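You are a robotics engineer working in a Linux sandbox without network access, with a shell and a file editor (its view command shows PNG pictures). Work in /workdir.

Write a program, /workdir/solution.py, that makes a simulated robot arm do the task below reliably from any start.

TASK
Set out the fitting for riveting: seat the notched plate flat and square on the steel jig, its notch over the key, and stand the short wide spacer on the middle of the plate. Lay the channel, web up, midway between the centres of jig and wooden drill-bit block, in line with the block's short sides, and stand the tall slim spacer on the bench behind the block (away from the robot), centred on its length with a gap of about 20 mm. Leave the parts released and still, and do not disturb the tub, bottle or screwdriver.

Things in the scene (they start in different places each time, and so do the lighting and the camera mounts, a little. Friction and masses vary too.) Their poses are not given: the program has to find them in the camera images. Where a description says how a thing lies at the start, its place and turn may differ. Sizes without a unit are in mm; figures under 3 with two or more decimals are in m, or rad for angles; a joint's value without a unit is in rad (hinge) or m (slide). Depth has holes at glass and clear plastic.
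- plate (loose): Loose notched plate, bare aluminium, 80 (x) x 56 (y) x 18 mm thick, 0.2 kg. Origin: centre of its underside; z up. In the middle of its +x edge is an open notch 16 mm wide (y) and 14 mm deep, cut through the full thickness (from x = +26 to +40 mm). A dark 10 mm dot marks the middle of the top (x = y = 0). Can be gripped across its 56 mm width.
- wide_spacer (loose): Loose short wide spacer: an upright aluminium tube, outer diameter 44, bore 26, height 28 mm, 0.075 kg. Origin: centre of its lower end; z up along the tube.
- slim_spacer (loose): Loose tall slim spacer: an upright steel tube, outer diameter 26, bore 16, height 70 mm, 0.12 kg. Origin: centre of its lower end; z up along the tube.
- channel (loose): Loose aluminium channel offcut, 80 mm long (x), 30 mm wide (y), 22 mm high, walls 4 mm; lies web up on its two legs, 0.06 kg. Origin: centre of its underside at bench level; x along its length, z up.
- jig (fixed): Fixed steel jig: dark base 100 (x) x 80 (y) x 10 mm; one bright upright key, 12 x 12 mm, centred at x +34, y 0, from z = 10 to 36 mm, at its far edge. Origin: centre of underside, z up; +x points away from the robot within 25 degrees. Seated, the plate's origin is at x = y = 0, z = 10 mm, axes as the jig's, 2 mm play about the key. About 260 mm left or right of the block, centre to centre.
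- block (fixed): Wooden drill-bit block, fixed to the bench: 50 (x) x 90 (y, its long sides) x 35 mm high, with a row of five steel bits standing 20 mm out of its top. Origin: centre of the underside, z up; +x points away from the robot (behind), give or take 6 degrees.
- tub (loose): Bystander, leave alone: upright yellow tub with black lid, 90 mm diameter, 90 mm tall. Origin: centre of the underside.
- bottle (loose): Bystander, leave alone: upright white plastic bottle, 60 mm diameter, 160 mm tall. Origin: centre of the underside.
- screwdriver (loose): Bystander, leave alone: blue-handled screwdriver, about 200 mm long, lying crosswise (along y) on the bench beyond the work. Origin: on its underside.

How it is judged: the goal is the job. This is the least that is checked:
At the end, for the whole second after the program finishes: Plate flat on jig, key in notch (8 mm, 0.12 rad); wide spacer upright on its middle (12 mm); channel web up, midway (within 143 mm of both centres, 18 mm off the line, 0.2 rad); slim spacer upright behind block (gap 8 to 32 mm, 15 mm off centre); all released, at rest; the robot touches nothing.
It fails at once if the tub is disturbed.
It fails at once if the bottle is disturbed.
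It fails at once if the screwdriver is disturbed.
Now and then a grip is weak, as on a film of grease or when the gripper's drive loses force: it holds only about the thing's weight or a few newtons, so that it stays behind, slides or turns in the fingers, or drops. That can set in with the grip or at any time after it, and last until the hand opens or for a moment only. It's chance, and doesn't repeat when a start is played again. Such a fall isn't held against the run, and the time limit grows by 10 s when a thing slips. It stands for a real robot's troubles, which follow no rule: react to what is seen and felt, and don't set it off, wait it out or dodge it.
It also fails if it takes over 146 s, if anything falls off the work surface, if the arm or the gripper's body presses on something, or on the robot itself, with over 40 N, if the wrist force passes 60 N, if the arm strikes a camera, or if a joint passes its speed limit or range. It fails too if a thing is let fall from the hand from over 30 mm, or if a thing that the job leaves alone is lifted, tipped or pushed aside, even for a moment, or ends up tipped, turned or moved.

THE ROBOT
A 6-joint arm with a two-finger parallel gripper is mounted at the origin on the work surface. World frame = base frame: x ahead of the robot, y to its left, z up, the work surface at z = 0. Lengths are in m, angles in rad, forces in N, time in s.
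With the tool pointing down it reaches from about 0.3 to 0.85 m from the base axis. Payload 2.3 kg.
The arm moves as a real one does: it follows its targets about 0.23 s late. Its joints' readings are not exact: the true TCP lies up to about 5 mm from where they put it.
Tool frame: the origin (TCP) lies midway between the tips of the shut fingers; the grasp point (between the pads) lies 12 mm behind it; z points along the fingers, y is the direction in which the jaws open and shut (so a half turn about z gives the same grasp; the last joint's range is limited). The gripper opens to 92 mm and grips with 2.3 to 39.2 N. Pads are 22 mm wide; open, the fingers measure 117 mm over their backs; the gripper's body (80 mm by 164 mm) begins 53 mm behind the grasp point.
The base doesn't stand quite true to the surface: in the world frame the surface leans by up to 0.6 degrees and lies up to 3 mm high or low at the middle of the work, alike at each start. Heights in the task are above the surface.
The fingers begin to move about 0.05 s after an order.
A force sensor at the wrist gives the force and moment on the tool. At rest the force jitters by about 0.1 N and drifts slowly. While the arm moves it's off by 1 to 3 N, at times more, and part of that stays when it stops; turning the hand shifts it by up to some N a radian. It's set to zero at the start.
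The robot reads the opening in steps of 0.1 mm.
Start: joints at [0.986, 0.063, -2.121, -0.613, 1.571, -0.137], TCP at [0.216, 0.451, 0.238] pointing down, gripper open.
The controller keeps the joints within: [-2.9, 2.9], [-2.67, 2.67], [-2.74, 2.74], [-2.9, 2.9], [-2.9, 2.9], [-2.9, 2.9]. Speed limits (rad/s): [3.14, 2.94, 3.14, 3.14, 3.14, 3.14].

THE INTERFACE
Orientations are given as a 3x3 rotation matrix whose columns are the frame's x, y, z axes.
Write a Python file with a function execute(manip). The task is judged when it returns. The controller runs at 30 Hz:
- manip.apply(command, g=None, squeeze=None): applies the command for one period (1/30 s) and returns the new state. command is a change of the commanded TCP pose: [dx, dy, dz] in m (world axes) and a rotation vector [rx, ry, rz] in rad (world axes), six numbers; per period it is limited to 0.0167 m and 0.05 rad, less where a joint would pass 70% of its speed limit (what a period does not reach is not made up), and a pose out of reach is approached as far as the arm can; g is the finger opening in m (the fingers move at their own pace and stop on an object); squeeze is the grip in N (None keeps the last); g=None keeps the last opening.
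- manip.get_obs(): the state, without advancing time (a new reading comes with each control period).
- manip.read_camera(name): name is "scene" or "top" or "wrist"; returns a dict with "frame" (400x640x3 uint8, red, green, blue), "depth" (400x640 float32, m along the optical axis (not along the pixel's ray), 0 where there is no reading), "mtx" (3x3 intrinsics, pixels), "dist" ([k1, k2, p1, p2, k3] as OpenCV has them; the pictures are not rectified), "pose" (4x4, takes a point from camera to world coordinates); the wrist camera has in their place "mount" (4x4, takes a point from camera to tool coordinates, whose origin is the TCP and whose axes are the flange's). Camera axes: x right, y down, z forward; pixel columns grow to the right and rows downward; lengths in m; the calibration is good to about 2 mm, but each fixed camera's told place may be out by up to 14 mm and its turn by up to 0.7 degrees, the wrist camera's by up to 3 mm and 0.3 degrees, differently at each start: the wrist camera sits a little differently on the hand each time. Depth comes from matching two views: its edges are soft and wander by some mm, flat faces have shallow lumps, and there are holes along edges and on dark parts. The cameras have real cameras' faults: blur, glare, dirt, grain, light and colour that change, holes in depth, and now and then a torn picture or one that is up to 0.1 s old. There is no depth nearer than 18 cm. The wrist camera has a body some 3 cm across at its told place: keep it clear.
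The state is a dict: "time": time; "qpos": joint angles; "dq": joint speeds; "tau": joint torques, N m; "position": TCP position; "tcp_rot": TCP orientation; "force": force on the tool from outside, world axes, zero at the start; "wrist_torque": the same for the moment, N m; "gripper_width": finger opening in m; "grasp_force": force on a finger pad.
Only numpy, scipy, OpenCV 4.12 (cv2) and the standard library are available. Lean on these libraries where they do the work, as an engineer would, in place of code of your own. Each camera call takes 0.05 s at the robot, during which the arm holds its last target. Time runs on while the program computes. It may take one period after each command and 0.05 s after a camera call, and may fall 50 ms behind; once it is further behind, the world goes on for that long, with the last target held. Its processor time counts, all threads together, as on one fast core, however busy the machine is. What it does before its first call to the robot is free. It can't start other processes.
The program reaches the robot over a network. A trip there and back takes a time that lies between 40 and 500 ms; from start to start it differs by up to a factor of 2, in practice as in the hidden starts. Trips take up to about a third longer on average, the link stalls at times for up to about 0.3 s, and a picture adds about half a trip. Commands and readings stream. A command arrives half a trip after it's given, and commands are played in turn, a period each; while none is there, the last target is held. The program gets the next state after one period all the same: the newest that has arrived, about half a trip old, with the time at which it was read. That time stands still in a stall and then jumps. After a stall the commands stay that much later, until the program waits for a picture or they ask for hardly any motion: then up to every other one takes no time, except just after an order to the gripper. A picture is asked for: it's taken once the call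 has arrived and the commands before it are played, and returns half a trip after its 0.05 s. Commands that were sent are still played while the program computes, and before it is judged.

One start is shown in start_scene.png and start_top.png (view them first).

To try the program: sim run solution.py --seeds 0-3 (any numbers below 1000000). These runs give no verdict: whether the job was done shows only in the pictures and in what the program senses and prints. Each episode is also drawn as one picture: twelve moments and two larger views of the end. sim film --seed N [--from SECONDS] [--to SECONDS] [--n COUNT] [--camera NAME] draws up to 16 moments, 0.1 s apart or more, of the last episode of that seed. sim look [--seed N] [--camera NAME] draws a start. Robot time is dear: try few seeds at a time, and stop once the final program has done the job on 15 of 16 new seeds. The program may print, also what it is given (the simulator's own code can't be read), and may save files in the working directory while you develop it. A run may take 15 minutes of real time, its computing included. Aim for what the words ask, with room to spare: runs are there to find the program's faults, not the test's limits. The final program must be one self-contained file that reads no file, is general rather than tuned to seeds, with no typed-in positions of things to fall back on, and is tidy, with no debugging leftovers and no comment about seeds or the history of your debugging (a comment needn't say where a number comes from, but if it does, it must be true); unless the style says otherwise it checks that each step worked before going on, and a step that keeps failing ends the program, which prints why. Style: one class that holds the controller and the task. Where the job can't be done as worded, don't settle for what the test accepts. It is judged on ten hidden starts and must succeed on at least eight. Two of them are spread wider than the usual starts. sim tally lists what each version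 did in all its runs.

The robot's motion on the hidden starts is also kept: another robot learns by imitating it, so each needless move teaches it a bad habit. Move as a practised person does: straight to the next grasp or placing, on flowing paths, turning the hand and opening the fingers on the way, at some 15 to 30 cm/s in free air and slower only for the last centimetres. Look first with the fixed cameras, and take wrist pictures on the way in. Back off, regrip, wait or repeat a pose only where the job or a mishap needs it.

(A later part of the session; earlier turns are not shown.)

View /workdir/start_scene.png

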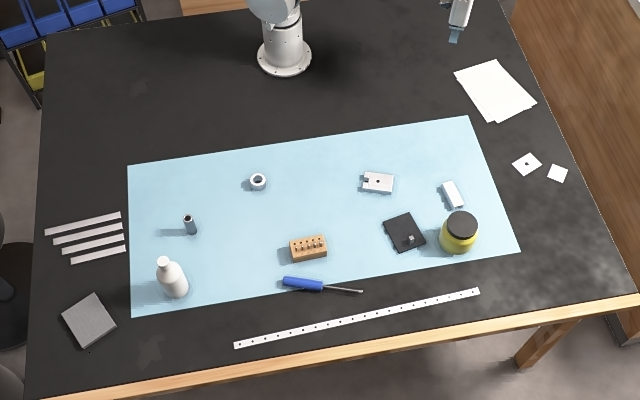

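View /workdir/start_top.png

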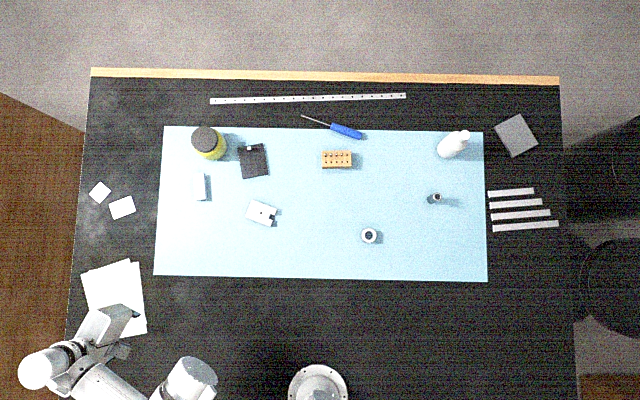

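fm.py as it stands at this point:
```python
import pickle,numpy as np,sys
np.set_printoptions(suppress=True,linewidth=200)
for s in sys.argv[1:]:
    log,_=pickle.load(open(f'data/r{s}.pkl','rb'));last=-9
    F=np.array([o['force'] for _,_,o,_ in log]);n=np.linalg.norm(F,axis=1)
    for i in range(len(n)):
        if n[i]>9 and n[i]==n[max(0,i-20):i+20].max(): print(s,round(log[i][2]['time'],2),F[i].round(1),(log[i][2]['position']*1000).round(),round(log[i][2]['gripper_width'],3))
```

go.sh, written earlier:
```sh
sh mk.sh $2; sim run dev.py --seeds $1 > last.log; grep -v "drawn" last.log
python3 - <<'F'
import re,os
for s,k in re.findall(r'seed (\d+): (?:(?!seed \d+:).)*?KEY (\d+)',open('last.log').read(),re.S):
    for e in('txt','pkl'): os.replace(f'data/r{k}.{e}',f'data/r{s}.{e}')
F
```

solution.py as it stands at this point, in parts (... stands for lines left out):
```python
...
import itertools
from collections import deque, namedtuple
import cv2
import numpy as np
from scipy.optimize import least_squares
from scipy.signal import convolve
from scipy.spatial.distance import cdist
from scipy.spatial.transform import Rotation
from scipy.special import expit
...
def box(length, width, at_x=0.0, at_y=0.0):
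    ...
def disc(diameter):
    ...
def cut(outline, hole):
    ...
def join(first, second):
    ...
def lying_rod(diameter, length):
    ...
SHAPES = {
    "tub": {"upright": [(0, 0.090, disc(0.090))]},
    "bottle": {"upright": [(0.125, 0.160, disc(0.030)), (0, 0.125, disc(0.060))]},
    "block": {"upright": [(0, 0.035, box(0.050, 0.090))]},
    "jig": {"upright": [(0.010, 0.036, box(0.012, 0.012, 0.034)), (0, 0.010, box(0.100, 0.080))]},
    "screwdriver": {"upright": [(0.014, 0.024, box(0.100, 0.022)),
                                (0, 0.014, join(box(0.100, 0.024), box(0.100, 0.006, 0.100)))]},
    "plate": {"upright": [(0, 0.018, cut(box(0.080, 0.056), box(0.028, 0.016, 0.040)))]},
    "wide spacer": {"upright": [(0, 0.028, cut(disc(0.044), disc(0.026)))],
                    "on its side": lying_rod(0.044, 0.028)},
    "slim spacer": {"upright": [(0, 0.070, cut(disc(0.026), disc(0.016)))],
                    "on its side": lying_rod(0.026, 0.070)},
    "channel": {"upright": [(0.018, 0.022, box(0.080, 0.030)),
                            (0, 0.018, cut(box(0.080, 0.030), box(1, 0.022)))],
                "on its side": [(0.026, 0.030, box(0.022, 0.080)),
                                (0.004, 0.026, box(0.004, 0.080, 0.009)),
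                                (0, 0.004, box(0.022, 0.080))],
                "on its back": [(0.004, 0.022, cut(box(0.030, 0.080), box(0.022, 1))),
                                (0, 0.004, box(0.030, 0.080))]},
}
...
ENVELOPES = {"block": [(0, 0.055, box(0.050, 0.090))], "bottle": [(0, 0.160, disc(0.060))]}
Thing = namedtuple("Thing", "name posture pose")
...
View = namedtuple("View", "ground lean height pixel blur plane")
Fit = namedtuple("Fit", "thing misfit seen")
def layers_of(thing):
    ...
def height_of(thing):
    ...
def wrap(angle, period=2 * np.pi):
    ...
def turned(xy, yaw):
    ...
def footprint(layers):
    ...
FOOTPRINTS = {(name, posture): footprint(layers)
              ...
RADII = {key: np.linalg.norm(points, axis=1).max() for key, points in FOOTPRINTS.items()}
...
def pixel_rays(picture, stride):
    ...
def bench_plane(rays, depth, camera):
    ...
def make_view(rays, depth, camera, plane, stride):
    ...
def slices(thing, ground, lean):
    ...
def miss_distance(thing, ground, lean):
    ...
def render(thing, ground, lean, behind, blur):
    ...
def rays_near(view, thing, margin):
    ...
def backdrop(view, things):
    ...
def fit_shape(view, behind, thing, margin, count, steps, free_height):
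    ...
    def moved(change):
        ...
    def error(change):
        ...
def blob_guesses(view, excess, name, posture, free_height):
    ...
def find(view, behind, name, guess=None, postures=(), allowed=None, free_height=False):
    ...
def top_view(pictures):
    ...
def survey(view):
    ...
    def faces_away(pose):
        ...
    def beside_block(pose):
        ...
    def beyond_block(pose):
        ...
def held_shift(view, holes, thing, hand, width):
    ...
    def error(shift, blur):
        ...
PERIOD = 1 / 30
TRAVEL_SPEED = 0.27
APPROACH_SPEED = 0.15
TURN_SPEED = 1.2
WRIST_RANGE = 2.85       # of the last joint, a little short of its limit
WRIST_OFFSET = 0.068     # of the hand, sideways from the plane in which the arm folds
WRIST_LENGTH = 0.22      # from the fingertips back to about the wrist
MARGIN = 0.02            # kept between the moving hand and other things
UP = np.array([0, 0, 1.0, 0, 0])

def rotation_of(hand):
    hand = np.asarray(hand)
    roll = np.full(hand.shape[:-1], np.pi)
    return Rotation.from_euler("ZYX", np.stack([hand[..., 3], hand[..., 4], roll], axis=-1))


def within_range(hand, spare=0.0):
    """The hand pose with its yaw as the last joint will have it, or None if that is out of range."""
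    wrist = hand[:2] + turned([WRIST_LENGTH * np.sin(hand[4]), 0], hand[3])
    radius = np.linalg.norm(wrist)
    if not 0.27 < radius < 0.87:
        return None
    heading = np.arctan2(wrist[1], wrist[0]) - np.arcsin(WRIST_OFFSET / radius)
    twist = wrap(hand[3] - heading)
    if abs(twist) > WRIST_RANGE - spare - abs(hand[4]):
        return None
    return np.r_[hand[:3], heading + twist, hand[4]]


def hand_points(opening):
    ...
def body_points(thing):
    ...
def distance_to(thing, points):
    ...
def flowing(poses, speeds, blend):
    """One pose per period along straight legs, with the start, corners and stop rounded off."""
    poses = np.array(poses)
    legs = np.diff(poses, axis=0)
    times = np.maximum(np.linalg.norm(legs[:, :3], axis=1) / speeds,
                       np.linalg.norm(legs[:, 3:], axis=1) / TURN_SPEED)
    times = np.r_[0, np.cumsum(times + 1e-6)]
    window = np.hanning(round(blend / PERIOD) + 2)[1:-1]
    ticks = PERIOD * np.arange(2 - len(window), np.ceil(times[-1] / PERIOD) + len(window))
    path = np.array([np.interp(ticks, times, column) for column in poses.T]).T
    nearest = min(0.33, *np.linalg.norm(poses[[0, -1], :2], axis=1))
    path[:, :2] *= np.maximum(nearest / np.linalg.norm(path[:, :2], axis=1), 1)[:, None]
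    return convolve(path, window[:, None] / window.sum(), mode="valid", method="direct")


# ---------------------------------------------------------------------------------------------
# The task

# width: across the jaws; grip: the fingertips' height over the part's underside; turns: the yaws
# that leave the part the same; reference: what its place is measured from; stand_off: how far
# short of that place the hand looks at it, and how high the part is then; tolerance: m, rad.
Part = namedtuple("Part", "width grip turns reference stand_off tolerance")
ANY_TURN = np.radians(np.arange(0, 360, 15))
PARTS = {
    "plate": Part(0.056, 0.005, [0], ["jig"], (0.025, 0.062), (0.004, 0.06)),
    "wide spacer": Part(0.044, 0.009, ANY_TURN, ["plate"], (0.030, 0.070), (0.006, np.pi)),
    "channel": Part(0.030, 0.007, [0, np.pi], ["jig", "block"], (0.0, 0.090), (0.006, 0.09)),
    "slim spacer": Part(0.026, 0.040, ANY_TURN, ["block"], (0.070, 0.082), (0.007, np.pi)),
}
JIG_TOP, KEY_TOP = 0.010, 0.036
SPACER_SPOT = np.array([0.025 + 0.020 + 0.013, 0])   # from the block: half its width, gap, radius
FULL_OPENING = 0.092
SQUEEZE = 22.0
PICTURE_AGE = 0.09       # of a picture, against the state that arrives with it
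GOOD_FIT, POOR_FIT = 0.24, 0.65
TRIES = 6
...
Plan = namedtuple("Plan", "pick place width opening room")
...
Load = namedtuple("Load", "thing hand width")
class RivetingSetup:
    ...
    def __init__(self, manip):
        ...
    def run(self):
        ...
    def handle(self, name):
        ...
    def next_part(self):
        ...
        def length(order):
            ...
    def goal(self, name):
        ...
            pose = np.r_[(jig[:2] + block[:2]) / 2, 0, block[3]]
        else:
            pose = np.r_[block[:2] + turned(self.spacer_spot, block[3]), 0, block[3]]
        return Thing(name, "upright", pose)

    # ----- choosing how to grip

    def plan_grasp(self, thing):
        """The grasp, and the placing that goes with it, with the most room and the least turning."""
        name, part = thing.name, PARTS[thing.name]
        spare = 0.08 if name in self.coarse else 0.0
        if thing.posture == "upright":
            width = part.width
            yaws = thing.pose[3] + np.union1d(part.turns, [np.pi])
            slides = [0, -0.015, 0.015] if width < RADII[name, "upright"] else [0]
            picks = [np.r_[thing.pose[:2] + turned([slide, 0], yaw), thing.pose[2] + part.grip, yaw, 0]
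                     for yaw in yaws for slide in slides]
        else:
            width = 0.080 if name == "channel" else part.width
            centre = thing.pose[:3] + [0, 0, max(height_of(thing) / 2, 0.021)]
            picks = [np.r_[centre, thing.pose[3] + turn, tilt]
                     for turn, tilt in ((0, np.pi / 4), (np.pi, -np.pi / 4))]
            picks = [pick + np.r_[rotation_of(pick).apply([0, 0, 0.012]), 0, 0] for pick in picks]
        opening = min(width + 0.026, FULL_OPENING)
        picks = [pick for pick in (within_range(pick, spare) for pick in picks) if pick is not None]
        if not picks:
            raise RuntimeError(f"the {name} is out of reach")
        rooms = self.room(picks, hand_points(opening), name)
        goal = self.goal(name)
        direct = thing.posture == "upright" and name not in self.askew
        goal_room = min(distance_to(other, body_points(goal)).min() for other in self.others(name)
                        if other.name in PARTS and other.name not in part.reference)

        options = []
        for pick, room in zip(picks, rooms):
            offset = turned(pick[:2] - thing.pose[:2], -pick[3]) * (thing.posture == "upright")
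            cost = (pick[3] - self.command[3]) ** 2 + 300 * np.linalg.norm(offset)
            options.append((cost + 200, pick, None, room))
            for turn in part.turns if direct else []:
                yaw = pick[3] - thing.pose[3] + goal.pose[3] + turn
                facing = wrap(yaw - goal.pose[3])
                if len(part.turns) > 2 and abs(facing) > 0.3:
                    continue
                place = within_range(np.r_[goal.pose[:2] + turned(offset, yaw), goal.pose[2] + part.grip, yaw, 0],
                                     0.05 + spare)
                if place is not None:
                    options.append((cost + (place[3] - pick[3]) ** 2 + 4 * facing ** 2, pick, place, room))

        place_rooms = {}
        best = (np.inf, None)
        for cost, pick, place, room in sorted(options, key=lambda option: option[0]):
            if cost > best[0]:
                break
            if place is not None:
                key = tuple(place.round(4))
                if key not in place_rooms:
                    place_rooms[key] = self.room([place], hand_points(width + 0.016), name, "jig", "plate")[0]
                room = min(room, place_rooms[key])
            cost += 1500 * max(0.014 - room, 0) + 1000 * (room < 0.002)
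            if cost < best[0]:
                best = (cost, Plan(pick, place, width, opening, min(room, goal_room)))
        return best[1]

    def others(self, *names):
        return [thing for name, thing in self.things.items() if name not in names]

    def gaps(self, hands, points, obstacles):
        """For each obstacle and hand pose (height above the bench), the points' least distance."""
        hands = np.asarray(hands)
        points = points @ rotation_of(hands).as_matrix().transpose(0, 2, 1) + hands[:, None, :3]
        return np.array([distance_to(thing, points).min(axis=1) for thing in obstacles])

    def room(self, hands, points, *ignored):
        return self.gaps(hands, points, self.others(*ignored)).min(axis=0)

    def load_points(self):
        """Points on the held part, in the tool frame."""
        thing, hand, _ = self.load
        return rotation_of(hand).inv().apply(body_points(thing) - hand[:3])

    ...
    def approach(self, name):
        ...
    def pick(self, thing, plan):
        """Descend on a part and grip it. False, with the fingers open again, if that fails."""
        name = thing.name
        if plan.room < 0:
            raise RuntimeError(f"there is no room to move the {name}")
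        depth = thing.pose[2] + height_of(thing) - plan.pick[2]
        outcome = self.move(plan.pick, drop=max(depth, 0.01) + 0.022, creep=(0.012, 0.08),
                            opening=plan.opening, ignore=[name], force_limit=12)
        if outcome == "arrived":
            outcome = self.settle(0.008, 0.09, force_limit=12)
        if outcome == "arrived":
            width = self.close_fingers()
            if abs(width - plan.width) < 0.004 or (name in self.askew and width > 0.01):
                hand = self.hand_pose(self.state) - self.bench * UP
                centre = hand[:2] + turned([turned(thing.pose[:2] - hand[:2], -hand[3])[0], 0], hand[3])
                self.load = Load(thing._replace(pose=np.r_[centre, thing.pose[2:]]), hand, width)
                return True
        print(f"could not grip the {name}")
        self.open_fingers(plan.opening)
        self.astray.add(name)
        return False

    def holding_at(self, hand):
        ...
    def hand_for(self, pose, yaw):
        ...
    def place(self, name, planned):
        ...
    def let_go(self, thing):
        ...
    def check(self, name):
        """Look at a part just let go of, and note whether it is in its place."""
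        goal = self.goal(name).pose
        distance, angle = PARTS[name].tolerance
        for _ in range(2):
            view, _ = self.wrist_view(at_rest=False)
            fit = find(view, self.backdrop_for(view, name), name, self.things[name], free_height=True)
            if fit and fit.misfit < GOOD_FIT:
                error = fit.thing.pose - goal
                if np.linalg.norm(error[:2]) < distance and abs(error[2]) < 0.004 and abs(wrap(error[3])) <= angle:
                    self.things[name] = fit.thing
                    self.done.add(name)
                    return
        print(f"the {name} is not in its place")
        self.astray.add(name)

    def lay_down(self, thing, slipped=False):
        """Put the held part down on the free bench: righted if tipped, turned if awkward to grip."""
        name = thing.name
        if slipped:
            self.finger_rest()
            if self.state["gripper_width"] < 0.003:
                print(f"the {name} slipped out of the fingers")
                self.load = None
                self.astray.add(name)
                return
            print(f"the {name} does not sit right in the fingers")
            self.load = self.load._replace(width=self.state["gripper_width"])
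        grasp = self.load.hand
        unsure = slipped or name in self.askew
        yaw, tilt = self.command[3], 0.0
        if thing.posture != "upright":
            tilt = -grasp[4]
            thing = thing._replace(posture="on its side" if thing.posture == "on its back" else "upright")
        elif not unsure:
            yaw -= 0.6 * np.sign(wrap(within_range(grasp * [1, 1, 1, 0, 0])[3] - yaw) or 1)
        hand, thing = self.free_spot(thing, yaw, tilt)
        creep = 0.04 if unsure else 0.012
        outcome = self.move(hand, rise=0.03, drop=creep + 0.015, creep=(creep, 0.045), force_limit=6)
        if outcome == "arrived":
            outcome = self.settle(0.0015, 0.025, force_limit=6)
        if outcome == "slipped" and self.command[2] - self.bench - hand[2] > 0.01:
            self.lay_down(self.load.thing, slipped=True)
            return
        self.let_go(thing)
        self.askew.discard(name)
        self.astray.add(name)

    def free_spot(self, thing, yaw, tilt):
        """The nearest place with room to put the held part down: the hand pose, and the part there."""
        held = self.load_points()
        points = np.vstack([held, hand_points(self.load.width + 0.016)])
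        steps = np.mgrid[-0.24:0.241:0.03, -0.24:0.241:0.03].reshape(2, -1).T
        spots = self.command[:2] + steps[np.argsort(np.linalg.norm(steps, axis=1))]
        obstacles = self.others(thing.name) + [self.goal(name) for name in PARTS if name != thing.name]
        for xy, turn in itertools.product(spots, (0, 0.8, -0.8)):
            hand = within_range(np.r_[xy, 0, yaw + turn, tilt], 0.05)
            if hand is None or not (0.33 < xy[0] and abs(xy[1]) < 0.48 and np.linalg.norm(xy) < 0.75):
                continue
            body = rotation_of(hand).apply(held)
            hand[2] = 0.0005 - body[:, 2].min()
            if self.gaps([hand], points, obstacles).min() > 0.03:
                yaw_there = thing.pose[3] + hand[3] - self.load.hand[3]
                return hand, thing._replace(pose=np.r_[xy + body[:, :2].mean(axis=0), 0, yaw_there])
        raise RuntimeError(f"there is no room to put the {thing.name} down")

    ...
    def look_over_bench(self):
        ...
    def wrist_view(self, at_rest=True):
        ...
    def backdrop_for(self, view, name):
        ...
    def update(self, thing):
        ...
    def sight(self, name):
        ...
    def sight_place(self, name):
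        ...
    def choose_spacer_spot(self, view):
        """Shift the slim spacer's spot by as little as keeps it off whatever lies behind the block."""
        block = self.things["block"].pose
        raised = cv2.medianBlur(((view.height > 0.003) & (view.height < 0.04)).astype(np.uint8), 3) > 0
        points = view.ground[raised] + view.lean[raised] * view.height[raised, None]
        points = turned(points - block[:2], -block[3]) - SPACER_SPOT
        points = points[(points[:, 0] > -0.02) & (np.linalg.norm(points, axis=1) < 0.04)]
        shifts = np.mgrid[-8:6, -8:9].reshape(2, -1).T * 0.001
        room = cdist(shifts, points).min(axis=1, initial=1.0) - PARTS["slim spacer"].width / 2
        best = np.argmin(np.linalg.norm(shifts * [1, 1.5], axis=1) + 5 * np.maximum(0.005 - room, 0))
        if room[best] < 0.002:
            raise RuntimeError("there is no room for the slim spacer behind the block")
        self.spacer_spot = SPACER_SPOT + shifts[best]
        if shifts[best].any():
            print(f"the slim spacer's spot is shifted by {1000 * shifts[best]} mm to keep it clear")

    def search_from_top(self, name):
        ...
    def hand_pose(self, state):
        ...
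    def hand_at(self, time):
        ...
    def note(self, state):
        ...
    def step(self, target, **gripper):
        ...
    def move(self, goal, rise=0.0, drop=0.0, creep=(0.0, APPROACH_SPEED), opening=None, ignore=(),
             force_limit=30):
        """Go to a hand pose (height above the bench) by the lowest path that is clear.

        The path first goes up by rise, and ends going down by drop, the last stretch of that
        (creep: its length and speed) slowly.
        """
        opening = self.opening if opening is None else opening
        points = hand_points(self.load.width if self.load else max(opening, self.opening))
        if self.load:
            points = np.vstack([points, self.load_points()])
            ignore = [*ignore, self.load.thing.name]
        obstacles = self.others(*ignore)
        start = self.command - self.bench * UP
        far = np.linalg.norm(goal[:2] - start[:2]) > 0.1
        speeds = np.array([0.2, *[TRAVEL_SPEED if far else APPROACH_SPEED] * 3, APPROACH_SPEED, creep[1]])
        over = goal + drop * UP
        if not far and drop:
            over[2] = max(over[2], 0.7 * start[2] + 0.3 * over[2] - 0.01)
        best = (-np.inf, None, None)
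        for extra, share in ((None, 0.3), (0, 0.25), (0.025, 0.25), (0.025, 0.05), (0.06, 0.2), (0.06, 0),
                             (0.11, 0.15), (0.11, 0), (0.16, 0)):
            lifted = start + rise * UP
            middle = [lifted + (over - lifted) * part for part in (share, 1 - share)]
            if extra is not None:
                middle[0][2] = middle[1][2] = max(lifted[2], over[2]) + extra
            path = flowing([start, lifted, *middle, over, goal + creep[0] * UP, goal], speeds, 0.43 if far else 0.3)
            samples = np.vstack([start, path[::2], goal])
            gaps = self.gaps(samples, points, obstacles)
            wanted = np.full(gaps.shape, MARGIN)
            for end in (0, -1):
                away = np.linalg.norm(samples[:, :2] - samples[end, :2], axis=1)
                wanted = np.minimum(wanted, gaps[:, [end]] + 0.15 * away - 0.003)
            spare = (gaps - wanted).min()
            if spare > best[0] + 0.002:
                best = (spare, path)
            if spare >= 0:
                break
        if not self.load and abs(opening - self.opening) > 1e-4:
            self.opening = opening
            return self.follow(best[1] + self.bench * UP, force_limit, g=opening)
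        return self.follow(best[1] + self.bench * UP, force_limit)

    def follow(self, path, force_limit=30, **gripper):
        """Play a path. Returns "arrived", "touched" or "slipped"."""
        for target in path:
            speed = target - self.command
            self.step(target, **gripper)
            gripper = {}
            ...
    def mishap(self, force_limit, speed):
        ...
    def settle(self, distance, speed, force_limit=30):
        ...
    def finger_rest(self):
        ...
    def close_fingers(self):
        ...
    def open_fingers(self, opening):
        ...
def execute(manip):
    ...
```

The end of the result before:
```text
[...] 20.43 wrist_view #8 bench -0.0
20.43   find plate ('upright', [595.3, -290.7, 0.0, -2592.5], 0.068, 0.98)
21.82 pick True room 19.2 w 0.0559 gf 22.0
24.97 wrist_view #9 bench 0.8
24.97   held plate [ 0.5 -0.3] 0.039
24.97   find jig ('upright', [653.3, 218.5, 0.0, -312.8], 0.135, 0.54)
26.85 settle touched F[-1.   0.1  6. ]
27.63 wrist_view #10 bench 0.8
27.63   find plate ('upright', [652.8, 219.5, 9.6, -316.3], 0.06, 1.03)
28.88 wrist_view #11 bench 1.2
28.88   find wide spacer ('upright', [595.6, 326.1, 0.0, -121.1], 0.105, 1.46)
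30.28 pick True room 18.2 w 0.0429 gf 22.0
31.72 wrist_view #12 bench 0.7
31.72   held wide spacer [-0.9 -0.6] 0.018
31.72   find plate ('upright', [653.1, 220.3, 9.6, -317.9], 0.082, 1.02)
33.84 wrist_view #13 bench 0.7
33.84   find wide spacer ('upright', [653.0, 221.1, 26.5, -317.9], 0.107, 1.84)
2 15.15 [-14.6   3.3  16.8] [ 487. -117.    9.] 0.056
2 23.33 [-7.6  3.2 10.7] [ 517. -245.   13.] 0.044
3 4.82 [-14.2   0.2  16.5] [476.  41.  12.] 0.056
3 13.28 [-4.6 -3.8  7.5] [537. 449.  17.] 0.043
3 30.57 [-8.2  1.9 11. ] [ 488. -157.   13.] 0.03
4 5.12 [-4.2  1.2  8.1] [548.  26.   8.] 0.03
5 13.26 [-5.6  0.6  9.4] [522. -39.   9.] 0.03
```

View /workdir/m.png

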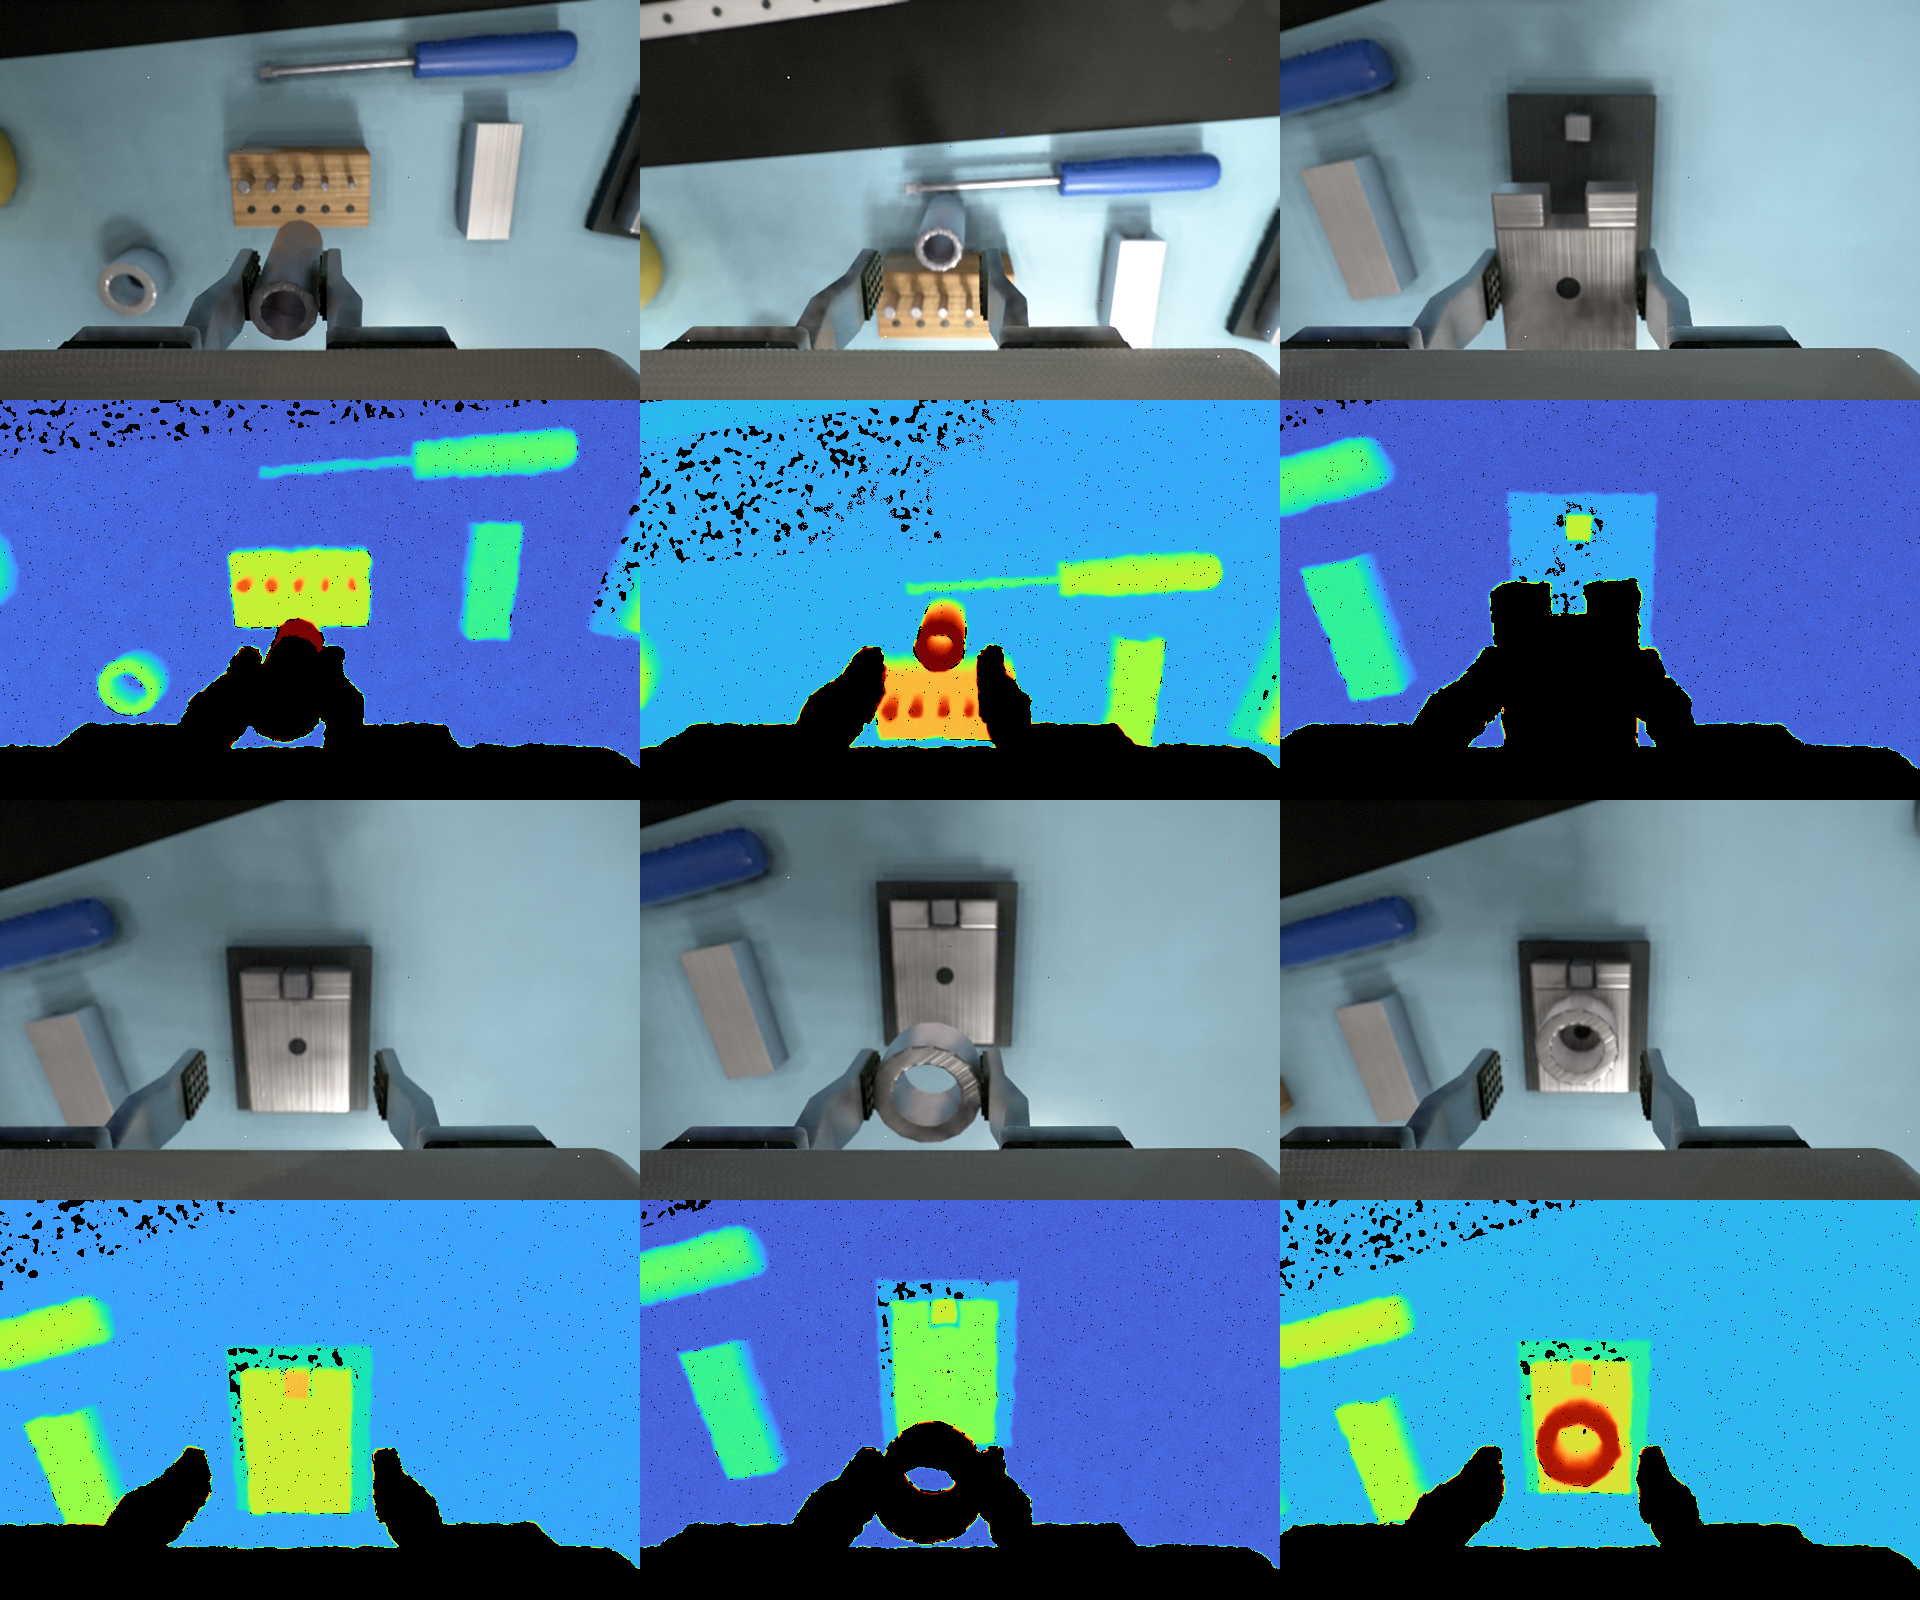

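```bash
cd /workdir; cat > x1.py <<'E'
def _run(self):
    self.look_over_bench()
    for off in (0.3,-0.18):
        self.approach("plate"); t=self.things["plate"]; p=self.plan_grasp(t).pick.copy()
        p[3]+=off*np.sign(-p[3]) if off>0 else 0.18*np.sign(-p[3])
        self.move(p,drop=.035,creep=(.012,.08),opening=.09,ignore=["plate"]); self.settle(.004,.05)
        self.step(self.command,g=0,squeeze=22); w=[]
        for _ in range(36): self.step(self.command); w.append(round(self.state['gripper_width']*1000,1))
        print(off,w,self.state['force'].round(1))
        self.open_fingers(.09); self.move(p+.08*UP,ignore=["plate"]); self.settle(.003,.02); self.sight("plate"); print('yaw before',t.pose[3],'hand',p[3],'after',self.things['plate'].pose)
RivetingSetup.run=_run
E
sh go.sh 9 x1.py; sh go.sh 10 x1.py
```

```text
seed 9: ran (15.2 s, 0.58 s of it while the program computed)
  peaks (forces smoothed over 0.04 s; joint_speed as a share of its limit): {'wrist_N': 12.6, 'joint_speed': 0.38}
  printed:
    KEY 4273221
    7.88 PRINT 0.3 [90.0, 90.0, 89.5, 87.1, 83.8, 79.9, 75.8, 71.5, 67.2, 63.2, 63.0, 63.0, 63.0, 63.0, 63.0, 63.0, 63.0, 63.0, 63.0, 63.0, 63.0, 63.0, 63.0, 63.0, 63.0, 63.0, 63.0, 63.0, 63.0, 63.0, 63.0, 63.0, 63.0, 63.0, 63.0, 63.0] [-7.8  0.2 10. ]
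    9.29 PRINT yaw before -2.8977519568774293 hand -2.5977519568774294 after [ 0.45701542  0.04065797  0.         -2.89536852]
    12.36 PRINT -0.18 [90.0, 90.0, 89.0, 87.1, 82.9, 78.9, 74.7, 70.5, 66.1, 61.8, 59.4, 59.4, 59.4, 59.4, 59.4, 59.4, 59.4, 59.4, 59.4, 59.4, 59.4, 59.4, 59.4, 59.4, 59.4, 59.4, 59.4, 59.4, 59.4, 59.4, 59.4, 59.4, 59.4, 59.4, 59.4, 59.4] [-7.9  0.2 10.4]
    13.82 PRINT yaw before -2.882516501343878 hand -2.7025165013438777 after [ 0.45844265  0.04080017  0.         -2.89116508]
1 run
seed 10: ran (13.92 s, 0.33 s of it while the program computed)
  peaks (forces smoothed over 0.04 s; joint_speed as a share of its limit): {'wrist_N': 9.93, 'joint_speed': 0.33}
  printed:
    KEY 4493247
    6.66 PRINT 0.3 [90.0, 90.0, 89.8, 89.8, 89.8, 89.8, 74.7, 70.5, 66.1, 63.3, 63.2, 63.2, 63.2, 63.2, 63.2, 63.2, 63.2, 63.3, 63.3, 63.3, 63.3, 63.3, 63.3, 63.3, 63.3, 63.3, 63.3, 63.3, 63.3, 63.3, 63.3, 63.3, 63.3, 63.3, 63.3, 63.3] [-3.5 -2.1  6.1]
    8.10 PRINT yaw before -2.228475127116961 hand -1.928475127116961 after [ 0.4910026   0.33788264  0.         -2.22367109]
    11.17 PRINT -0.18 [90.0, 90.0, 89.0, 87.1, 82.9, 78.9, 74.7, 70.5, 66.1, 61.8, 59.0, 59.0, 59.0, 59.0, 59.0, 59.0, 59.0, 59.0, 59.0, 59.0, 59.0, 59.0, 59.0, 59.0, 59.0, 59.0, 59.0, 59.0, 59.0, 59.0, 59.0, 59.0, 59.0, 59.0, 59.0, 59.0] [-4.2 -1.6  6.8]
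    12.54 PRINT yaw before -2.216210580636226 hand -2.036210580636226 after [ 0.49508151  0.33685985  0.         -2.20442094]
1 run
```

```bash
cd /workdir; python3 - <<'E'
s=open('p2.py').read()
def R(a,b,n=1):
    global s
    assert s.count(a)>=1,a
    s=s.replace(a,b)
a=s.index('    def plan_grasp');b=s.index('    def others')
s=s[:a]+'''    def grasps(self, thing):
        """Yield the ways to grip a part: hand pose, width between the pads, cost, and whether the
        part can go straight to its place from there."""
        part = PARTS[thing.name]
        xy, yaw = thing.pose[:2], thing.pose[3]
        if thing.posture != "upright":
            centre = thing.pose[:3] + [0, 0, max(height_of(thing) / 2, 0.021)]
            for turn, tilt in ((0, np.pi / 4), (np.pi, -np.pi / 4)):
                hand = np.r_[centre, yaw + turn, tilt]
                hand[:3] += rotation_of(hand).apply([0, 0, 0.012])
                yield hand, part.length or part.width, 0, False
            return
        height = thing.pose[2] + part.grip
        flat = thing.name not in self.askew
        if not part.length:
            for turn in part.turns:
                yield np.r_[xy, height, yaw + turn, 0], part.width, 0, flat
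            return
        # The pads' edges hold a part askew, which bridges the gap in the last joint's range.
        skews = [0] if len(part.turns) > 1 else [0, 0.1, -0.1, 0.2, -0.2, 0.3, -0.3, 0.38, -0.38]
        for turn, skew, slide in itertools.product(part.turns, skews, (0, 0.013, -0.013, 0.026, -0.026)):
            yield (np.r_[xy + turned([slide, 0], yaw), height, yaw + turn + skew, 0],
                   (part.width + 0.015 * abs(np.sin(skew))) / np.cos(skew), 40 * abs(skew) + 300 * abs(slide), flat)
        for turn in (np.pi / 2, -np.pi / 2):
            aside = turned([0, max(part.width / 2 - 0.015, 0)], yaw)
            yield np.r_[xy + aside, height, yaw + turn, 0], part.length, 0, False

    def plan_grasp(self, thing):
        """The grasp, and the placing that goes with it, with enough room and the least turning."""
        name, part = thing.name, PARTS[thing.name]
        goal = self.goal(name)
        goal_room = min(distance_to(other, body_points(goal)).min()
                        for other in self.others(name, *part.reference) if other.name in PARTS)
        overhead = np.linalg.norm(thing.pose[:2] - self.command[:2]) < 0.04
        options = []
        for pick, width, cost, direct in self.grasps(thing):
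            pick = within_range(pick)
            if pick is not None:
                cost += (5 if overhead else 1) * (pick[3] - self.command[3]) ** 2 + 30 * (not direct)
                options.append((cost, pick, width, direct))

        best, plan = np.inf, None
        for cost, pick, width, direct in sorted(options, key=lambda option: option[0]):
            if cost > best:
                break
            opening = min(width + 0.026, FULL_OPENING)
            room = self.room(pick, opening, name)
            place = None
            if direct:
                # Of the turns that leave the part the same, the one with the camera on the far side.
                facing = min(wrap(pick[3] - thing.pose[3] + np.array(part.turns)), key=abs)
                offset = turned(pick[:2] - thing.pose[:2], goal.pose[3] + facing - pick[3])
                place = within_range(np.r_[goal.pose[:2] + offset, goal.pose[2] + part.grip, goal.pose[3] + facing, 0])
                if place is None:
                    continue
                cost += (place[3] - pick[3]) ** 2
                room = min(room, self.room(place, width + 0.016, name, "jig", "plate"))
            cost += 3000 * max(0.014 - room, 0) + 1000 * (room < 0.002)
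            if cost < best:
                best, plan = cost, Plan(pick, place, width, opening, min(room, goal_room if direct else room))
        if plan is None:
            raise RuntimeError(f"the {name} is out of reach")
        return plan

'''+s[b:]
R('''    def room(self, hands, points, *ignored):
        return self.gaps(hands, points, self.others(*ignored)).min(axis=0)
''','''    def room(self, hand, opening, *ignored):
        return self.gaps([hand], hand_points(opening), self.others(*ignored)).min()
''')
R('def within_range(hand, spare=0.0)','def within_range(hand)')
R('WRIST_RANGE - spare - abs','WRIST_RANGE - abs')
R('yaw + turn, tilt], 0.05)','yaw + turn, tilt])')
R('''                centre = hand[:2] + turned([turned(thing.pose[:2] - hand[:2], -hand[3])[0], 0], hand[3])
''','''                # The jaws have centred the part across its gripped faces.
                square = PARTS[name].length and thing.posture == "upright"
                along = hand[3] + (wrap(thing.pose[3] - hand[3], np.pi / 2) if square else 0)
                centre = hand[:2] + turned([turned(thing.pose[:2] - hand[:2], -along)[0], 0], along)
''')
R('''        elif not unsure:
            yaw -= 0.6 * np.sign(wrap(within_range(grasp * [1, 1, 1, 0, 0])[3] - yaw) or 1)
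''','')
R("righted if tipped, turned if awkward to grip.","to be gripped afresh; righted if it was tipped.")
R('''Put the held part down on the free bench: ''','''Put the held part down on the free bench, ''')
R('''        points = np.vstack([held, hand_points(self.load.width + 0.016)])
''','''        points = hand_points(self.load.width + 0.016)
        points = np.vstack([held, points, points if tilt else points[:, [1, 0, 2]]])
''')
R('''Part = namedtuple("Part", "width grip''','''Part = namedtuple("Part", "width length grip''')
R("Part(0.056, ","Part(0.056, 0.080, ");R("Part(0.044, ","Part(0.044, None, ");R("Part(0.030, ","Part(0.030, 0.080, ");R("Part(0.026, ","Part(0.026, None, ")
R("# width: across the jaws; grip:","# length: None if round; grip:")
R("abs(error[2]) < 0.004 and","abs(error[2]) < distance and")
R("np.maximum(0.005 - room","np.maximum(0.006 - room")
R("force_limit=30","force_limit=35")
open('p2.py','w').write(s)
E
sh go.sh 6-11; grep -hE "pick|touched|slipped" data/r{6,7,8,9,10,11}.txt;  python3 fm.py 6 7 8 9 10 11
```

```text
seed 6: ran (39.63 s, 0.28 s of it while the program computed)
  peaks (forces smoothed over 0.04 s; joint_speed as a share of its limit): {'wrist_N': 10.28, 'joint_speed': 0.4}
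  printed:
    KEY 4454070
    4.94 PRINT the channel slipped out of the fingers
    12.52 check channel True err [-1.2  0.7 -0.9 -5.6]
    22.04 check plate True err [-1.   0.8 -0.7 -2.9]
    28.35 check wide spacer True err [ 0.2  0.5 -2.3  0. ]
    37.90 check slim spacer True err [ 0.6  0.9 -1.7 -0. ]
seed 7: ran (32.84 s, 0.24 s of it while the program computed)
  peaks (forces smoothed over 0.04 s; joint_speed as a share of its limit): {'wrist_N': 16.43, 'joint_speed': 0.32}
  printed:
    KEY 4023817
    7.67 check plate True err [-0.7  0.  -0.8  1.5]
    14.11 check wide spacer True err [-0.4  0.1 -1.8 -0. ]
    21.45 check channel True err [ 0.2  0.4 -0.6  6.6]
    31.07 check slim spacer True err [ 1.8 -0.2 -1.7  0. ]
seed 8: ran (35.37 s, 0.38 s of it while the program computed)
  peaks (forces smoothed over 0.04 s; joint_speed as a share of its limit): {'wrist_N': 21.51, 'joint_speed': 0.38}
  printed:
    KEY 4436293
    8.90 check slim spacer True err [ 0.7  0.3 -2.2 -0. ]
    16.93 check plate True err [-1.   0.2 -1.  -1.3]
    24.25 check wide spacer True err [ 1.2  0.4 -3.  -0. ]
    33.72 check channel True err [-0.5  0.4 -1.2 -0.9]
seed 9: ran (29.22 s, 0.38 s of it while the program computed)
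  peaks (forces smoothed over 0.04 s; joint_speed as a share of its limit): {'wrist_N': 15.6, 'joint_speed': 0.31}
  printed:
    KEY 4273221
    27.87 PRINT stopped: the plate is not in place after 6 tries
seed 10: ran (39.86 s, 0.33 s of it while the program computed)
  peaks (forces smoothed over 0.04 s; joint_speed as a share of its limit): {'wrist_N': 13.96, 'joint_speed': 0.52}
  printed:
    KEY 4493247
    4.80 PRINT the channel slipped out of the fingers
    12.96 check channel True err [-0.   0.2 -0.3 -0.9]
    22.10 check plate True err [-0.8  0.3 -0.2 -3.4]
    29.15 check wide spacer True err [ 0.3  0.3 -1.4 -0. ]
    38.12 check slim spacer True err [ 0.  -0.3 -1.6  0. ]
seed 11: ran (33.55 s, 0.57 s of it while the program computed)
  peaks (forces smoothed over 0.04 s; joint_speed as a share of its limit): {'wrist_N': 13.49, 'joint_speed': 0.32}
  printed:
    KEY 4145231
    9.03 check slim spacer True err [ 0.9  0.6 -0.6 -0. ]
    16.27 check channel True err [-0.3  0.4 -0.4 -0.9]
    23.86 check plate True err [-1.1  0.5 -0.6  0.2]
    31.82 check wide spacer True err [-0.  -0.1 -1.7 -0. ]
6 run
4.14 pick True room 17.0 w 0.0298 gf 22.0
4.88 move [689.1  24.3  99.  -69.5   0. ] slipped
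4.94 PRINT the channel slipped out of the fingers
7.88 pick True room 17.0 w 0.0298 gf 22.0
16.78 pick True room 43.8 w 0.0558 gf 22.0
24.73 pick True room 61.0 w 0.0432 gf 22.0
31.81 pick True room 22.0 w 0.0259 gf 22.0
3.77 pick True room 47.0 w 0.0558 gf 22.0
10.38 pick True room 52.3 w 0.0436 gf 22.0
17.41 pick True room 17.0 w 0.0298 gf 22.0
25.52 pick True room 22.0 w 0.0261 gf 21.8
4.49 pick True room 22.0 w 0.0257 gf 21.9
12.60 pick True room 52.7 w 0.0558 gf 22.0
20.18 pick True room 78.0 w 0.0434 gf 22.0
28.29 pick True room 17.0 w 0.0298 gf 22.0
4.60 pick True room 20.7 w 0.0797 gf 22.0
4.96 move [ 463.2   87.5    7.5 1820.9    0. ] touched
8.97 pick True room 21.1 w 0.0797 gf 22.0
9.38 move [ 464.6   88.8    7.3 1826.9    0. ] touched
13.45 pick True room 20.8 w 0.0797 gf 22.0
13.81 move [ 465.7   88.8    7.5 1832.     0. ] touched
17.86 pick True room 20.9 w 0.0798 gf 22.0
18.27 move [ 467.1   89.4    7.2 1842.2    0. ] touched
22.39 pick True room 21.6 w 0.0797 gf 22.0
22.73 move [ 467.9   90.3    7.6 1849.3    0. ] touched
26.87 pick True room 20.9 w 0.0797 gf 22.0
27.23 move [ 469.5   90.2    6.9 1847.1    0. ] touched
3.96 pick True room 17.0 w 0.0299 gf 22.0
4.76 move [680.7   0.2  99.  -11.6   0. ] slipped
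4.80 PRINT the channel slipped out of the fingers
8.33 pick True room 17.0 w 0.0299 gf 22.0
16.98 pick True room 56.8 w 0.0559 gf 22.0
25.18 pick True room 14.3 w 0.0431 gf 22.0
32.34 pick True room 22.0 w 0.0258 gf 21.2
3.99 pick True room 22.0 w 0.0253 gf 22.0
12.24 pick True room 17.0 w 0.0299 gf 22.0
19.78 pick True room 52.5 w 0.0559 gf 22.0
27.40 pick True room 60.4 w 0.0434 gf 22.0
6 4.22 [-3.9 -2.   8.3] [502. 275.  15.] 0.03
6 7.94 [-3.4 -2.6  8.3] [501. 272.  14.] 0.03
6 16.84 [-5.7 -0.6  9.1] [544. -14.  11.] 0.056
6 24.81 [-4.   1.4  8.2] [ 529. -182.   15.] 0.043
7 3.8 [-5.3 -4.9  8.2] [463. 427.  12.] 0.056
7 10.48 [-9.1 -2.5 12.9] [418. 164.  15.] 0.044
7 17.54 [-9.8  1.7 14.3] [431. -37.  12.] 0.03
8 12.69 [-13.9  -0.2  18.1] [426.  29.  11.] 0.056
8 20.28 [-9.   3.2 12.6] [458. -93.  15.] 0.043
8 28.29 [-5.2  7.5 11. ] [ 410. -442.   13.] 0.03
9 4.77 [-7.3 -0.2 11.3] [464.  28.  11.] 0.08
9 9.07 [-6.8  0.1  9.1] [465.  28.  10.] 0.08
9 13.62 [-7.4  0.5 11.2] [466.  29.  10.] 0.08
9 13.62 [-7.4  0.5 11.2] [466.  29.  10.] 0.08
9 18.06 [-10.3  -0.5  13.1] [467.  29.  10.] 0.08
9 22.56 [-7.6  0.9 12. ] [469.  30.  11.] 0.08
9 27.03 [-9.2 -1.8 11.3] [470.  30.  10.] 0.08
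10 4.06 [-5.5 -3.7 11. ] [373. 216.  10.] 0.03
10 8.4 [-7.7 -4.8 13.8] [378. 214.   8.] 0.03
10 17.02 [-4.8 -2.3  8.9] [490. 338.   8.] 0.056
10 25.22 [-7.   4.1 12.1] [ 408. -173.   10.] 0.043
11 12.47 [-7.1 -1.2 11.7] [472.  46.  10.] 0.03
11 19.95 [-7.3  3.  11.3] [ 462. -207.    8.] 0.056
```

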